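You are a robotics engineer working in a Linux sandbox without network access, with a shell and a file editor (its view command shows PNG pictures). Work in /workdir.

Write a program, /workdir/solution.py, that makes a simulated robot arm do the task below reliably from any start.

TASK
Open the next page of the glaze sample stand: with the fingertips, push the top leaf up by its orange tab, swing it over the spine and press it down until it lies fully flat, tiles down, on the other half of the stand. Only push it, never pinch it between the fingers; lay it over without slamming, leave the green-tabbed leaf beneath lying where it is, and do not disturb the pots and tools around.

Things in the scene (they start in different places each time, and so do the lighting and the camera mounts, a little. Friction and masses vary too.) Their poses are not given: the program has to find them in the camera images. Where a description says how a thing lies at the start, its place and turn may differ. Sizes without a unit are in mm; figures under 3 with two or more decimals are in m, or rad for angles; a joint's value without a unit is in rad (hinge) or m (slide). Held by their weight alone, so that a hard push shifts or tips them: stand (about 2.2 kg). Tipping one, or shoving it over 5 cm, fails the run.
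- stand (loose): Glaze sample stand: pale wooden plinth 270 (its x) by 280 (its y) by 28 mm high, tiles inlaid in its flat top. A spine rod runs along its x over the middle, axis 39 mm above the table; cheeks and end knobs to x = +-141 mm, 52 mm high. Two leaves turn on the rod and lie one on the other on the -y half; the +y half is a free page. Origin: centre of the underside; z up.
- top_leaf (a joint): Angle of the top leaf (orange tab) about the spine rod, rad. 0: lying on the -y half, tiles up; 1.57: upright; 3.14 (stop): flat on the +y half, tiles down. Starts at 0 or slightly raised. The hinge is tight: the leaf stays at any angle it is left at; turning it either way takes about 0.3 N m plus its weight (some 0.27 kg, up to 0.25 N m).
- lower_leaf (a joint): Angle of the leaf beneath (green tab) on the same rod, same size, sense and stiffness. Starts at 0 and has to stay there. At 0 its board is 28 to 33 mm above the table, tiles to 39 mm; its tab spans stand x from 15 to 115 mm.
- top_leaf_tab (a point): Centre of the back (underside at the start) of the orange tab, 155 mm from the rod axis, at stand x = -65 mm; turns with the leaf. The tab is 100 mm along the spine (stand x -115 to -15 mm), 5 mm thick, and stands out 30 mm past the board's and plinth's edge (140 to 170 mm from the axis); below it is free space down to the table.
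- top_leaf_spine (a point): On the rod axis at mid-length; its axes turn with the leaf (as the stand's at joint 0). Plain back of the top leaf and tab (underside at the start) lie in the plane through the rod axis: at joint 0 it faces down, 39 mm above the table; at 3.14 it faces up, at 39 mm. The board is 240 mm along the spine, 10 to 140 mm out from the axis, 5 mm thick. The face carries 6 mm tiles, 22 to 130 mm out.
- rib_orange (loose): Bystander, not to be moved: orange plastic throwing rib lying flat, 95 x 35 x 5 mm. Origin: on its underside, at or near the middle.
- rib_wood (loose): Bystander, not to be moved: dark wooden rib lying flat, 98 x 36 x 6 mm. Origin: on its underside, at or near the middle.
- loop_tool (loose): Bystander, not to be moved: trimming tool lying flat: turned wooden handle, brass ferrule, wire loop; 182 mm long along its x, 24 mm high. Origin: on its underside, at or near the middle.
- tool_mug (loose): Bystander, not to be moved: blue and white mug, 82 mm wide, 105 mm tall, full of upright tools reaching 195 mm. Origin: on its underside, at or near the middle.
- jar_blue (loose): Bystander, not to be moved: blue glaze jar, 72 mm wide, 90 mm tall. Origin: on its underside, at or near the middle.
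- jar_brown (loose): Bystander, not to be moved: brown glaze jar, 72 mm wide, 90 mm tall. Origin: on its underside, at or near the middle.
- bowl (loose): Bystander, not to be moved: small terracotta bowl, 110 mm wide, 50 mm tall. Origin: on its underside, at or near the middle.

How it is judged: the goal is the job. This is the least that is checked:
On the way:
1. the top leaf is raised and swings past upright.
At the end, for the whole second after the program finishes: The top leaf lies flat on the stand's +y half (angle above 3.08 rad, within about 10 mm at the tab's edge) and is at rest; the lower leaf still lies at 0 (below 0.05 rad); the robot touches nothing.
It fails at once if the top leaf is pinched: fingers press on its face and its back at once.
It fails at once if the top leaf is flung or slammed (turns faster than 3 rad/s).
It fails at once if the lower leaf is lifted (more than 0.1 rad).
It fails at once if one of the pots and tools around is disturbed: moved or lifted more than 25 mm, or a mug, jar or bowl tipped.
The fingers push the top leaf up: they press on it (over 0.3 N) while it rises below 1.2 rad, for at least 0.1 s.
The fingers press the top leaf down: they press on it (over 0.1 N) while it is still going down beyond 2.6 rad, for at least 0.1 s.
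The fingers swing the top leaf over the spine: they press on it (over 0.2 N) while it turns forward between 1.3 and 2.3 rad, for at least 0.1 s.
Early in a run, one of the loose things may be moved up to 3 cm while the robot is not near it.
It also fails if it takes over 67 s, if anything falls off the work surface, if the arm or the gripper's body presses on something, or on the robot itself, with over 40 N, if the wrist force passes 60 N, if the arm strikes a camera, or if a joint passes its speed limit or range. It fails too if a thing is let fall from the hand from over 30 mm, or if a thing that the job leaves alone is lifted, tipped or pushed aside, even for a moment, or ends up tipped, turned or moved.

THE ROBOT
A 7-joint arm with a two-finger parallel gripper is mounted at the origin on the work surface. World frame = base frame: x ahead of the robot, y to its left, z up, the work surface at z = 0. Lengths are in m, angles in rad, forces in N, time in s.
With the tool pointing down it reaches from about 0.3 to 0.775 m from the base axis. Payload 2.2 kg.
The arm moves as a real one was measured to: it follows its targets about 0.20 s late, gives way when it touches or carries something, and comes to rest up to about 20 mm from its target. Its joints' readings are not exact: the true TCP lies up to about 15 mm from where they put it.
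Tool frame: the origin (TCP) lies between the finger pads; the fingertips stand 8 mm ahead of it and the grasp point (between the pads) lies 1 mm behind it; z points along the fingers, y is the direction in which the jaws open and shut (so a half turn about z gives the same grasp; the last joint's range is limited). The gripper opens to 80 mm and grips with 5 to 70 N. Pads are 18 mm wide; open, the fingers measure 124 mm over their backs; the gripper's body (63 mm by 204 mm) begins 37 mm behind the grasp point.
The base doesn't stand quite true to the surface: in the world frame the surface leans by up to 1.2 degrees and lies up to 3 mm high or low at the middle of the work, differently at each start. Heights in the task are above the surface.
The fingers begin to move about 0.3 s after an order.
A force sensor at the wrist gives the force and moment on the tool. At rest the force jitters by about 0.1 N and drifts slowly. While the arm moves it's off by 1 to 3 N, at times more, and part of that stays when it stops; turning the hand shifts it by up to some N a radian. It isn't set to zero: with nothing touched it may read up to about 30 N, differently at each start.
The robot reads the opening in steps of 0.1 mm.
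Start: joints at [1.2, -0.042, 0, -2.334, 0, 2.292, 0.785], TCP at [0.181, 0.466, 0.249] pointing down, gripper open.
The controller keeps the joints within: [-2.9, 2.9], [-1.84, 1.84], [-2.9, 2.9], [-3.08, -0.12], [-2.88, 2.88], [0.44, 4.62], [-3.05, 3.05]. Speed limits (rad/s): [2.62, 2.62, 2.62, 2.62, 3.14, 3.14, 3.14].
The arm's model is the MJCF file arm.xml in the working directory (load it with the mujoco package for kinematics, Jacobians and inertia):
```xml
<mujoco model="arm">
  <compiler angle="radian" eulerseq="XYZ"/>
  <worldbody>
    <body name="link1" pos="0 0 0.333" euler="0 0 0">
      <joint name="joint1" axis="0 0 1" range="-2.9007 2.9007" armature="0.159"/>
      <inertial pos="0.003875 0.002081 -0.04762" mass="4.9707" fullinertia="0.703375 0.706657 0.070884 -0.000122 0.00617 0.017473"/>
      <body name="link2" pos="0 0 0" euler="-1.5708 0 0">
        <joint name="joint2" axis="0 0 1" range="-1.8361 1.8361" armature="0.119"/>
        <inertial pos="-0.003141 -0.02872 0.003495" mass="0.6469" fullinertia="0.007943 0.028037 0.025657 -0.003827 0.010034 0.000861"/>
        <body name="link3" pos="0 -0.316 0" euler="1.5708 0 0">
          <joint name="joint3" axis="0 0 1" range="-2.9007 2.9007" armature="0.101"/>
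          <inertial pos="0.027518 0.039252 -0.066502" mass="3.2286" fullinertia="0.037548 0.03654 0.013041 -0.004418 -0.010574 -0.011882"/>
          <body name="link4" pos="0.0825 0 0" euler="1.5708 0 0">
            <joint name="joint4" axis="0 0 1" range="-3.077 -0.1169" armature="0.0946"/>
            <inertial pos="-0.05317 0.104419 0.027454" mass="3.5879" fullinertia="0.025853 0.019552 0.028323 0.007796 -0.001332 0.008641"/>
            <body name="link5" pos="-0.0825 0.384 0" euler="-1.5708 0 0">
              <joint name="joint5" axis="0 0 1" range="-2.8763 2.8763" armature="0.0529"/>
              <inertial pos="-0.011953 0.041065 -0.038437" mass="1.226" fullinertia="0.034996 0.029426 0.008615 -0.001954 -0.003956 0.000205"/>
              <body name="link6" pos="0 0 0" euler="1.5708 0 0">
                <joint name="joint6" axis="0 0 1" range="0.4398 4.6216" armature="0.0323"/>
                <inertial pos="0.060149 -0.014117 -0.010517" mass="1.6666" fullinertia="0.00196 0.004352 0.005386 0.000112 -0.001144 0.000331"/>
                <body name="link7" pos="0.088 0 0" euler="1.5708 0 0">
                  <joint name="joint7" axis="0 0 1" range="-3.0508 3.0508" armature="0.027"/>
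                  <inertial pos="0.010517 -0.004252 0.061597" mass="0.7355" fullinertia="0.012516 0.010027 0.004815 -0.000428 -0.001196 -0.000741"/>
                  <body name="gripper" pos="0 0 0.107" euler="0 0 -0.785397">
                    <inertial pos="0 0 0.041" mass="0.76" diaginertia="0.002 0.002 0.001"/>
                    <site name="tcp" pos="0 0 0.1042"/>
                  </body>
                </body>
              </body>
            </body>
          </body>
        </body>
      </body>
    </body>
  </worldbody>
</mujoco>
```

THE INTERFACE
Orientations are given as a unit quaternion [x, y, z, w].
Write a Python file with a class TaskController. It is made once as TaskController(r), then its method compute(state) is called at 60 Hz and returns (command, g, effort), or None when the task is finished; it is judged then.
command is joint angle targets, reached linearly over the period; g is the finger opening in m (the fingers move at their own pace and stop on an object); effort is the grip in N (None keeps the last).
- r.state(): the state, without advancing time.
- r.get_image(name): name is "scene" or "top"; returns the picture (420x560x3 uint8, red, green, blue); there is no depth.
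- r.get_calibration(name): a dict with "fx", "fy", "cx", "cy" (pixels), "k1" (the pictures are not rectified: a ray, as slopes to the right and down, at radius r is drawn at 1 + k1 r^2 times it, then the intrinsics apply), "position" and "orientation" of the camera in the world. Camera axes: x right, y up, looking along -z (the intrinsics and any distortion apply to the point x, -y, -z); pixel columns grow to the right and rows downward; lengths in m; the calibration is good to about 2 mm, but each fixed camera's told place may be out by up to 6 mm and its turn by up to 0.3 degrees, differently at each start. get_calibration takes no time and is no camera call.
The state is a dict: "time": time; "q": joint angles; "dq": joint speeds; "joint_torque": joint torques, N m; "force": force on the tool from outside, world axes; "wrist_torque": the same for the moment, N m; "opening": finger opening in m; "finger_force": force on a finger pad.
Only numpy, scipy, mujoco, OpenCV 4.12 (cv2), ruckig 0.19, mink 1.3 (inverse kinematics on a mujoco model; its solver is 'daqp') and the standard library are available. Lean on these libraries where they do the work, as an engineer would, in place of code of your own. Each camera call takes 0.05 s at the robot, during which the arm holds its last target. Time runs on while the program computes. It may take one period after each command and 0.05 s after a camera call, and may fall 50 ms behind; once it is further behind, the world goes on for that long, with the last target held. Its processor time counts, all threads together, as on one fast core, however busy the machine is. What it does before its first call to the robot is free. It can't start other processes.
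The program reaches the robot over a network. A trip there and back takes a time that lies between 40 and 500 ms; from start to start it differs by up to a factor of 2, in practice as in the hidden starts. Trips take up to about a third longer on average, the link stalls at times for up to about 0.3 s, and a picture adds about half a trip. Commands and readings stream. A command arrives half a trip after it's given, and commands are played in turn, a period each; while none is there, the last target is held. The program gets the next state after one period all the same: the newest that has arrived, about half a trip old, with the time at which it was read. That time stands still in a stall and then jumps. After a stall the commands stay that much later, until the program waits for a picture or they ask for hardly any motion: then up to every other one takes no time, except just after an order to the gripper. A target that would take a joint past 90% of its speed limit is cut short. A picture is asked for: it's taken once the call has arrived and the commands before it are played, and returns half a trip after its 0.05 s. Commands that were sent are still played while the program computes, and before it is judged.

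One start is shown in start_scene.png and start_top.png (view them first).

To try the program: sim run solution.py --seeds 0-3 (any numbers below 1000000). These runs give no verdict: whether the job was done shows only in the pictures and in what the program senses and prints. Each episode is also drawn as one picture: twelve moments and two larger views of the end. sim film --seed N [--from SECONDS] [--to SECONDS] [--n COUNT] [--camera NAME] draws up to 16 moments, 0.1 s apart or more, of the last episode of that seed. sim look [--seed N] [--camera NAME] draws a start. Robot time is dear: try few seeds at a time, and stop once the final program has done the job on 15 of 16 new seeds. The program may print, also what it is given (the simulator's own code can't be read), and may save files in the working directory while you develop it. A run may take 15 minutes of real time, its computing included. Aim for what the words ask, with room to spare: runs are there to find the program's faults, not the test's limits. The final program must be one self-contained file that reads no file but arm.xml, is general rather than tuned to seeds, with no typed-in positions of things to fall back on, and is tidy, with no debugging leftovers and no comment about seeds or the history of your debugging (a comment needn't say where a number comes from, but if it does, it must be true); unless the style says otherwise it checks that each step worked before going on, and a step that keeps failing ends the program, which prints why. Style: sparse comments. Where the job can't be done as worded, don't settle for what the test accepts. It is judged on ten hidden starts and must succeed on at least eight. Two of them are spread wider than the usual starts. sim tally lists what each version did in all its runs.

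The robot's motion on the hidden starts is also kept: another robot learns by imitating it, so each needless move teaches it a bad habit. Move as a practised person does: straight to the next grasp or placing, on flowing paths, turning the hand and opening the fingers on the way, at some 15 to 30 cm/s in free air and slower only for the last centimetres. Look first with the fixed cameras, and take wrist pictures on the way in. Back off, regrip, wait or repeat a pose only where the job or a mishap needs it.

View /workdir/start_scene.png

View /workdir/start_top.png

```bash
cd /workdir; ls -la; sim --help; sim run --help; sim look --help; sim film --help; nproc; python -V
```

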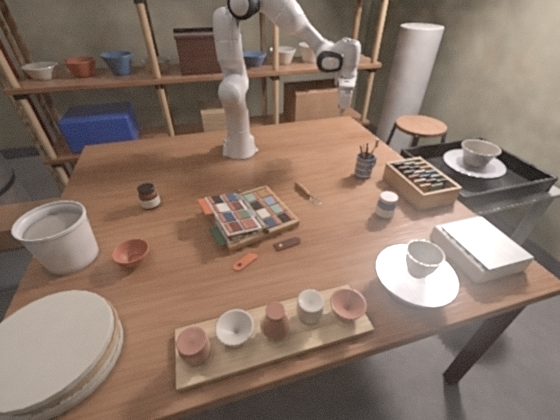

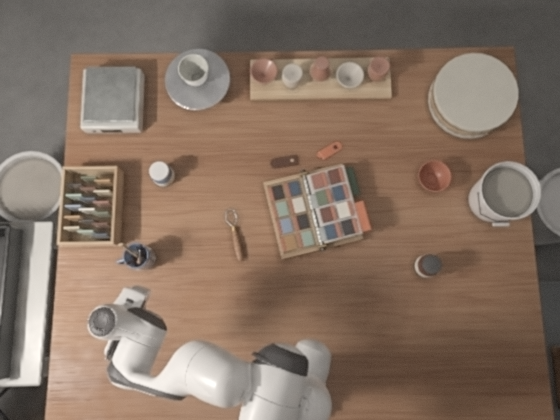

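```text
total 644
drwxr-xr-x  3 agent agent   4096 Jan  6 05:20 .
drwxr-xr-x 23 root  root    4096 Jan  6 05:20 ..
-rw-r--r--  1 agent agent   2539 Jan  1  1970 arm.xml
drwxr-xr-x  2 agent agent   4096 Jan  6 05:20 pics
-rw-r--r--  1 agent agent 346851 Jan  1  1970 start_scene.png
-rw-r--r--  1 agent agent 293896 Jan  1  1970 start_top.png
usage: sim [-h] {run,look,film,tally} ...

positional arguments:
  {run,look,film,tally}

options:
  -h, --help            show this help message and exit
usage: sim run [-h] [--seeds SEEDS] [--film] program

positional arguments:
  program

options:
  -h, --help     show this help message and exit
  --seeds SEEDS
  --film
usage: sim look [-h] [--seed SEED] [--camera CAMERA]

options:
  -h, --help       show this help message and exit
  --seed SEED
  --camera CAMERA
usage: sim film [-h] [--seed SEED] [--from START] [--to STOP] [--n N]
                [--camera CAMERA]

options:
  -h, --help       show this help message and exit
  --seed SEED
  --from START
  --to STOP
  --n N
  --camera CAMERA
4
Python 3.13.15
```

```bash
cd /workdir; for s in 0 1 2 3 4 5; do sim look --seed $s --camera top; done; sim look --seed 0; ls -la pics; sim tally
```

```text
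picture: /workdir/pics/look_1.png
picture: /workdir/pics/look_2.png
picture: /workdir/pics/look_3.png
picture: /workdir/pics/look_4.png
picture: /workdir/pics/look_5.png
picture: /workdir/pics/look_6.png
picture: /workdir/pics/look_7.png
total 2096
drwxr-xr-x 2 agent agent   4096 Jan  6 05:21 .
drwxr-xr-x 3 agent agent   4096 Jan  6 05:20 ..
-rw-r--r-- 1 agent agent 295669 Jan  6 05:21 look_1.png
-rw-r--r-- 1 agent agent 293760 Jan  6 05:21 look_2.png
-rw-r--r-- 1 agent agent 293510 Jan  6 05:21 look_3.png
-rw-r--r-- 1 agent agent 298118 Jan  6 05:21 look_4.png
-rw-r--r-- 1 agent agent 297408 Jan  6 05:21 look_5.png
-rw-r--r-- 1 agent agent 295918 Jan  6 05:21 look_6.png
-rw-r--r-- 1 agent agent 351868 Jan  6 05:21 look_7.png
no runs yet
```

```bash
cd /workdir; mkdir -p dev; python -c "
import cv2,numpy as np
im=[cv2.imread(f'pics/look_{i}.png') for i in range(1,7)]
cv2.imwrite('dev/m.png',np.vstack([np.hstack(im[:3]),np.hstack(im[3:])]))
a=cv2.imread('start_top.png')[140:280,240:400];b=cv2.imread('start_scene.png')[150:290,175:335]
cv2.imwrite('dev/z.png',cv2.resize(np.hstack([a,b]),None,fx=5,fy=5,interpolation=cv2.INTER_CUBIC))
"
```

View /workdir/dev/m.png

View /workdir/dev/z.png

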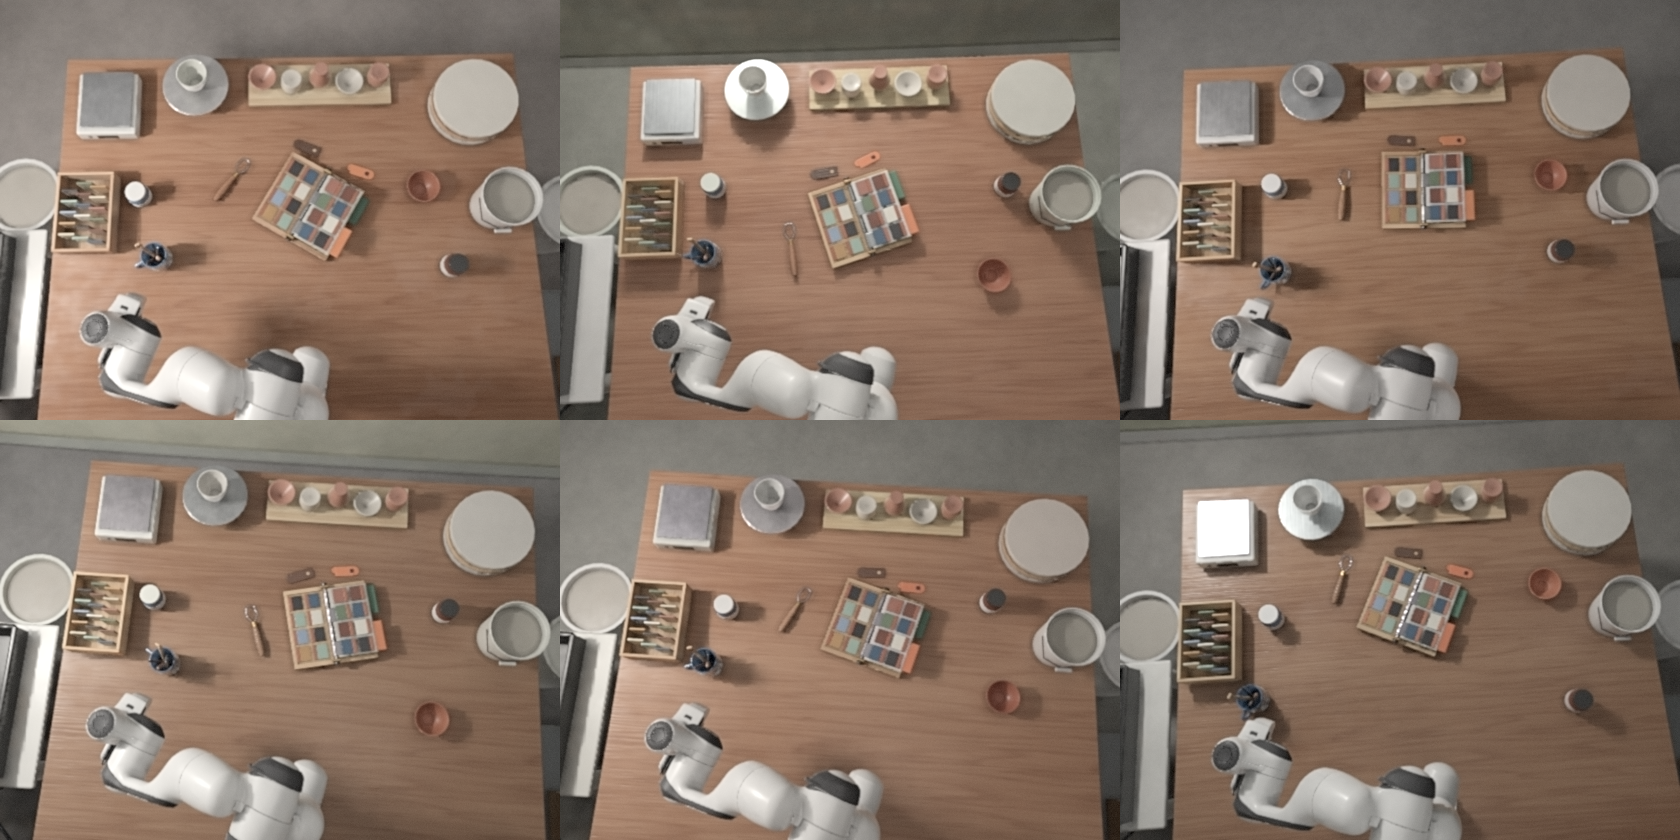

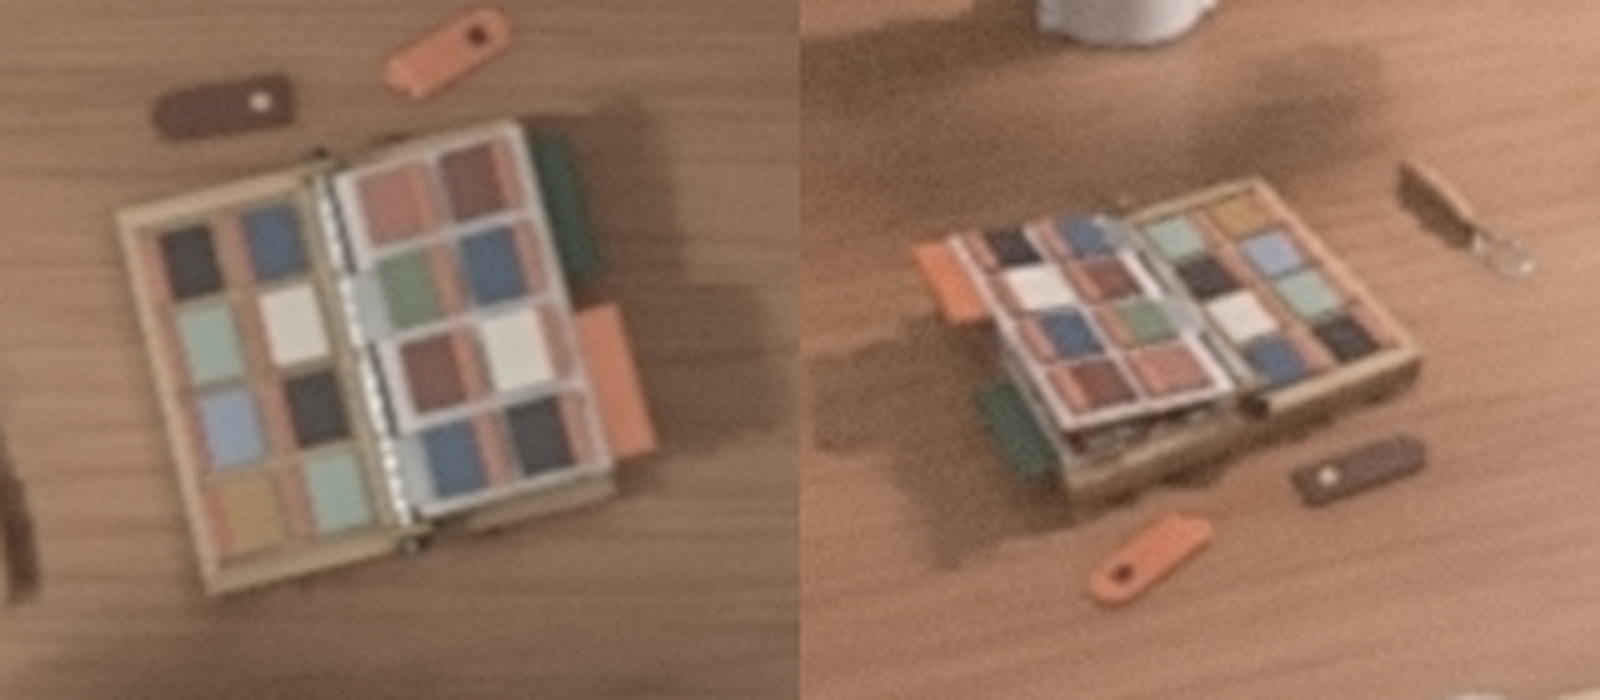

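```bash
cd /workdir; mkdir -p dev/cap; cat > dev/cap.py <<'E'
import pickle, glob, numpy as np
class TaskController:
    def __init__(s,r): s.r=r
    def compute(s,st):
        d={'st':st}
        for n in('top','scene'):
            d[n]=(s.r.get_image(n),s.r.get_calibration(n)); print(n,d[n][1],s.r.state()['time'])
        k=len(glob.glob('/workdir/dev/cap/*.pkl'))
        import time
        pickle.dump(d,open(f'/workdir/dev/cap/c{int(abs(d["top"][1]["position"][0])*1e6)}.pkl','wb'))
        print(st)
        return None
E
time sim run dev/cap.py --seeds 0-7; ls -latr dev/cap
```

```text
seed 0: ran (1.52 s)
  peaks (forces smoothed over 0.04 s; joint_speed as a share of its limit): {'wrist_N': 0.03, 'joint_speed': 0.0}
  printed:
    top {'fx': 542.3128124301085, 'fy': 542.3128124301085, 'cx': 283.019139099803, 'cy': 200.49161013040035, 'k1': 0.051213688570786765, 'position': array([0.18558735, 0.01851432, 1.80617288]), 'orientation': array([-0.08295992,  0.07500801,  0.70957164, -0.69570076])} 0.1
    scene {'fx': 296.3887269818428, 'fy': 296.3887269818428, 'cx': 280.71989581510854, 'cy': 208.31799195841538, 'k1': 0.007509689730336652, 'position': array([ 1.38986246, -0.20871795,  0.77647011]), 'orientation': array([0.34697044, 0.24923079, 0.54194393, 0.72373497])} 0.2083
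    {'time': 0.0, 'q': array([ 1.19989825e+00, -3.69985326e-02,  1.03239310e-04, -2.33793657e+00,
           -1.06248632e-07,  2.29199146e+00,  7.85403305e-01]), 'dq': array([-1.52829788e-03, -9.05651528e-04, -1.15393010e-03,  1.93465355e-05,
            5.20658176e-04,  2.55898023e-03,  5.45405956e-04]), 'joint_torque': array([ -0.17808827, -28.06644355,  -0.13514964,  21.52905403,
             0.4513506 ,   2.57375569,   0.05255855]), 'force': array([  7.22525702,  14.17371127, -23.75925869]), 'wrist_torque': array([ 0.34568969, -0.45076579, -0.16604622]), 'finger_force': 0.0, 'opening': 0.08051799999999999}
seed 1: ran (1.52 s)
  peaks (forces smoothed over 0.04 s; joint_speed as a share of its limit): {'wrist_N': 0.04, 'joint_speed': 0.0}
  printed:
    top {'fx': 542.3128124301085, 'fy': 542.3128124301085, 'cx': 283.019139099803, 'cy': 200.49161013040035, 'k1': 0.051213688570786765, 'position': array([0.1977369 , 0.05119682, 1.83096492]), 'orientation': array([-0.07660131,  0.07328676,  0.71469157, -0.69135899])} 0.1
    scene {'fx': 296.3887269818428, 'fy': 296.3887269818428, 'cx': 280.71989581510854, 'cy': 208.31799195841538, 'k1': 0.007509689730336652, 'position': array([ 1.40448902, -0.22067   ,  0.72499109]), 'orientation': array([0.36161837, 0.25945282, 0.5236617 , 0.72642605])} 0.2083
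    {'time': 0.0, 'q': array([ 1.19990023e+00, -3.69434269e-02,  1.00210669e-04, -2.33790732e+00,
            3.72902862e-07,  2.29200164e+00,  7.85398834e-01]), 'dq': array([-0.00136824, -0.00017437,  0.00173751,  0.00145879,  0.00127242,
            0.00129357,  0.00048932]), 'joint_torque': array([ -0.4783615 , -27.62342185,  -0.41679466,  21.79411853,
             0.52054193,   2.63031653,   0.05111814]), 'force': array([  2.18992692, -13.30775142,  -6.1211296 ]), 'wrist_torque': array([-0.14908571,  0.04118082, -0.1620869 ]), 'finger_force': 0.0, 'opening': 0.08051799999999999}
seed 2: ran (1.52 s)
  peaks (forces smoothed over 0.04 s; joint_speed as a share of its limit): {'wrist_N': 0.03, 'joint_speed': 0.0}
  printed:
    top {'fx': 542.3128124301085, 'fy': 542.3128124301085, 'cx': 283.019139099803, 'cy': 200.49161013040035, 'k1': 0.051213688570786765, 'position': array([0.17244688, 0.04076744, 1.8280292 ]), 'orientation': array([-0.08312262,  0.07993167,  0.72288446, -0.68127793])} 0.1
    scene {'fx': 296.3887269818428, 'fy': 296.3887269818428, 'cx': 280.71989581510854, 'cy': 208.31799195841538, 'k1': 0.007509689730336652, 'position': array([ 1.40620791, -0.20447588,  0.76156484]), 'orientation': array([0.34174271, 0.25747215, 0.54077576, 0.72421101])} 0.2
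    {'time': 0.0, 'q': array([ 1.19990314e+00, -3.70088525e-02,  1.02002675e-04, -2.33794356e+00,
           -1.78023708e-06,  2.29199652e+00,  7.85400478e-01]), 'dq': array([ 9.87952535e-04,  6.86404471e-04,  8.44271548e-04, -1.11520850e-03,
            6.62361338e-04,  4.79242362e-04,  6.80070793e-05]), 'joint_torque': array([-1.03956688e-01, -2.81462590e+01, -1.24906737e-01,  2.14841245e+01,
            4.66547886e-01,  2.57084130e+00, -1.78291576e-02]), 'force': array([ -0.53764999,  -5.23918497, -20.33514105]), 'wrist_torque': array([ 0.18475485,  0.28171747, -0.07899644]), 'finger_force': 0.0, 'opening': 0.08051799999999999}
seed 3: ran (1.56 s)
  peaks (forces smoothed over 0.04 s; joint_speed as a share of its limit): {'wrist_N': 0.04, 'joint_speed': 0.0}
  printed:
    top {'fx': 542.3128124301085, 'fy': 542.3128124301085, 'cx': 283.019139099803, 'cy': 200.49161013040035, 'k1': 0.051213688570786765, 'position': array([0.15566073, 0.03883566, 1.82052753]), 'orientation': array([ 0.08135519, -0.07874948, -0.67925705,  0.72511359])} 0.1083
    scene {'fx': 296.3887269818428, 'fy': 296.3887269818428, 'cx': 280.71989581510854, 'cy': 208.31799195841538, 'k1': 0.007509689730336652, 'position': array([ 1.39283315, -0.21377302,  0.7765044 ]), 'orientation': array([0.33827703, 0.24813311, 0.54201521, 0.72816078])} 0.2333
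    {'time': 0.0, 'q': array([ 1.19989406e+00, -3.70017370e-02,  7.59598084e-05, -2.33793895e+00,
            3.36702756e-06,  2.29199415e+00,  7.85401161e-01]), 'dq': array([ 1.65129708e-04,  3.64149366e-04, -1.44828394e-04, -1.02534032e-03,
           -6.94999392e-05, -4.95364956e-04, -3.04271726e-05]), 'joint_torque': array([  0.45431693, -28.08024501,   0.41278726,  21.44182082,
             0.45869073,   2.60992515,   0.06446817]), 'force': array([ 6.62790827, -0.14865385,  0.38066265]), 'wrist_torque': array([-0.00212111, -0.09143672, -0.05096951]), 'finger_force': 0.0, 'opening': 0.08051799999999999}
seed 4: ran (1.52 s)
  peaks (forces smoothed over 0.04 s; joint_speed as a share of its limit): {'wrist_N': 0.02, 'joint_speed': 0.0}
  printed:
    top {'fx': 542.3128124301085, 'fy': 542.3128124301085, 'cx': 283.019139099803, 'cy': 200.49161013040035, 'k1': 0.051213688570786765, 'position': array([0.19003619, 0.04255241, 1.83565395]), 'orientation': array([ 0.07658685, -0.07692   , -0.68171557,  0.72352032])} 0.0917
    scene {'fx': 296.3887269818428, 'fy': 296.3887269818428, 'cx': 280.71989581510854, 'cy': 208.31799195841538, 'k1': 0.007509689730336652, 'position': array([ 1.41463416, -0.18157106,  0.75752208]), 'orientation': array([0.35166465, 0.26980588, 0.53193017, 0.72151719])} 0.2083
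    {'time': 0.0, 'q': array([ 1.19990094e+00, -3.69413366e-02,  1.01266226e-04, -2.33790255e+00,
            7.74387887e-07,  2.29200026e+00,  7.85396557e-01]), 'dq': array([-4.67058806e-04, -8.50330099e-04, -6.76130116e-04,  4.57538385e-04,
            8.79350907e-04,  4.20316286e-05, -1.88990431e-04]), 'joint_torque': array([ -0.32045455, -27.72655304,  -0.35635967,  21.73518828,
             0.44730143,   2.69615865,  -0.03420558]), 'force': array([-16.3570094 ,  -1.25708244,  -5.01154468]), 'wrist_torque': array([ 0.0303957 ,  0.49862841, -0.17917214]), 'finger_force': 0.0, 'opening': 0.08051799999999999}
seed 5: ran (1.53 s)
  peaks (forces smoothed over 0.04 s; joint_speed as a share of its limit): {'wrist_N': 0.02, 'joint_speed': 0.0}
  printed:
    top {'fx': 542.3128124301085, 'fy': 542.3128124301085, 'cx': 283.019139099803, 'cy': 200.49161013040035, 'k1': 0.051213688570786765, 'position': array([0.17808045, 0.02983595, 1.81494155]), 'orientation': array([-0.08242083,  0.07375732,  0.72787162, -0.67673449])} 0.1
    scene {'fx': 296.3887269818428, 'fy': 296.3887269818428, 'cx': 280.71989581510854, 'cy': 208.31799195841538, 'k1': 0.007509689730336652, 'position': array([ 1.39619644, -0.22532054,  0.75700718]), 'orientation': array([0.35583103, 0.24656371, 0.54345712, 0.71919745])} 0.2083
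    {'time': 0.0, 'q': array([ 1.19990140e+00, -3.70167247e-02,  1.00665009e-04, -2.33795033e+00,
            1.17317394e-06,  2.29198985e+00,  7.85395828e-01]), 'dq': array([-7.37651442e-04, -1.67504194e-03,  4.43589600e-04,  8.61936096e-05,
            7.56500061e-04, -1.54175443e-03, -9.46475683e-04]), 'joint_torque': array([ -0.18166494, -28.24997871,  -0.18622833,  21.37492188,
             0.42449168,   2.55195364,   0.07935793]), 'force': array([  3.36269986, -16.71452262,  -3.22506721]), 'wrist_torque': array([-0.97508556, -0.33314796,  0.72751513]), 'finger_force': 0.0, 'opening': 0.08051799999999999}
seed 6: ran (1.52 s)
  peaks (forces smoothed over 0.04 s; joint_speed as a share of its limit): {'wrist_N': 0.03, 'joint_speed': 0.0}
  printed:
    top {'fx': 542.3128124301085, 'fy': 542.3128124301085, 'cx': 283.019139099803, 'cy': 200.49161013040035, 'k1': 0.051213688570786765, 'position': array([0.23053842, 0.02870145, 1.82550738]), 'orientation': array([ 0.07045265, -0.07092245, -0.69641644,  0.71064096])} 0.0917
    scene {'fx': 296.3887269818428, 'fy': 296.3887269818428, 'cx': 280.71989581510854, 'cy': 208.31799195841538, 'k1': 0.007509689730336652, 'position': array([ 1.40215239, -0.20851665,  0.75921332]), 'orientation': array([0.35201616, 0.25610743, 0.53125652, 0.72681505])} 0.2083
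    {'time': 0.0, 'q': array([ 1.19989803e+00, -3.69613944e-02,  1.00369365e-04, -2.33791675e+00,
           -2.30922982e-06,  2.29200525e+00,  7.85399517e-01]), 'dq': array([ 6.71330719e-05, -1.14467972e-03, -4.27634816e-04,  5.60412015e-04,
            5.32211219e-04, -1.24136871e-04, -3.22158471e-05]), 'joint_torque': array([-3.89731549e-01, -2.77386373e+01, -4.25759129e-01,  2.16727729e+01,
            4.06134876e-01,  2.63388812e+00,  5.78653040e-03]), 'force': array([-7.51706402, 18.77065538,  2.11322357]), 'wrist_torque': array([0.49551233, 0.1889237 , 0.08516805]), 'finger_force': 0.0, 'opening': 0.08051799999999999}
seed 7: ran (1.52 s)
  peaks (forces smoothed over 0.04 s; joint_speed as a share of its limit): {'wrist_N': 0.03, 'joint_speed': 0.0}
  printed:
    top {'fx': 542.3128124301085, 'fy': 542.3128124301085, 'cx': 283.019139099803, 'cy': 200.49161013040035, 'k1': 0.051213688570786765, 'position': array([0.14732229, 0.01041884, 1.8057927 ]), 'orientation': array([ 0.09229997, -0.07991154, -0.67444599,  0.72816034])} 0.0917
    scene {'fx': 296.3887269818428, 'fy': 296.3887269818428, 'cx': 280.71989581510854, 'cy': 208.31799195841538, 'k1': 0.007509689730336652, 'position': array([ 1.37688716, -0.22926743,  0.74242067]), 'orientation': array([0.34962473, 0.25376901, 0.52635592, 0.73233413])} 0.2083
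    {'time': 0.0, 'q': array([ 1.19989875e+00, -3.70219183e-02,  1.00038981e-04, -2.33795527e+00,
            8.73949629e-07,  2.29198852e+00,  7.85399288e-01]), 'dq': array([ 0.00013446, -0.00010715,  0.00148195, -0.00106204,  0.0004024 ,
            0.00067692, -0.00039783]), 'joint_torque': array([  0.15988244, -28.28330279,  -0.03337227,  21.50835583,
             0.42690772,   2.48822668,   0.05751886]), 'force': array([  3.92697916, -13.19997125,   1.49576152]), 'wrist_torque': array([-0.29032771, -0.07890362,  0.02674751]), 'finger_force': 0.0, 'opening': 0.08051799999999999}
8 run
total 11048
drwxr-xr-x 3 agent agent    4096 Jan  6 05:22 ..
-rw-r--r-- 1 agent agent 1412347 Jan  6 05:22 c197736.pkl
-rw-r--r-- 1 agent agent 1412347 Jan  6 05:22 c185587.pkl
-rw-r--r-- 1 agent agent 1412347 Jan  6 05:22 c172446.pkl
-rw-r--r-- 1 agent agent 1412347 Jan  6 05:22 c155660.pkl
-rw-r--r-- 1 agent agent 1412347 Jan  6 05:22 c190036.pkl
-rw-r--r-- 1 agent agent 1412347 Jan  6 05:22 c178080.pkl
-rw-r--r-- 1 agent agent 1412347 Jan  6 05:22 c230538.pkl
drwxr-xr-x 2 agent agent    4096 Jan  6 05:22 .
-rw-r--r-- 1 agent agent 1412347 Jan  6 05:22 c147322.pkl

real	0m7.061s
user	0m0.028s
sys	0m0.003s
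```

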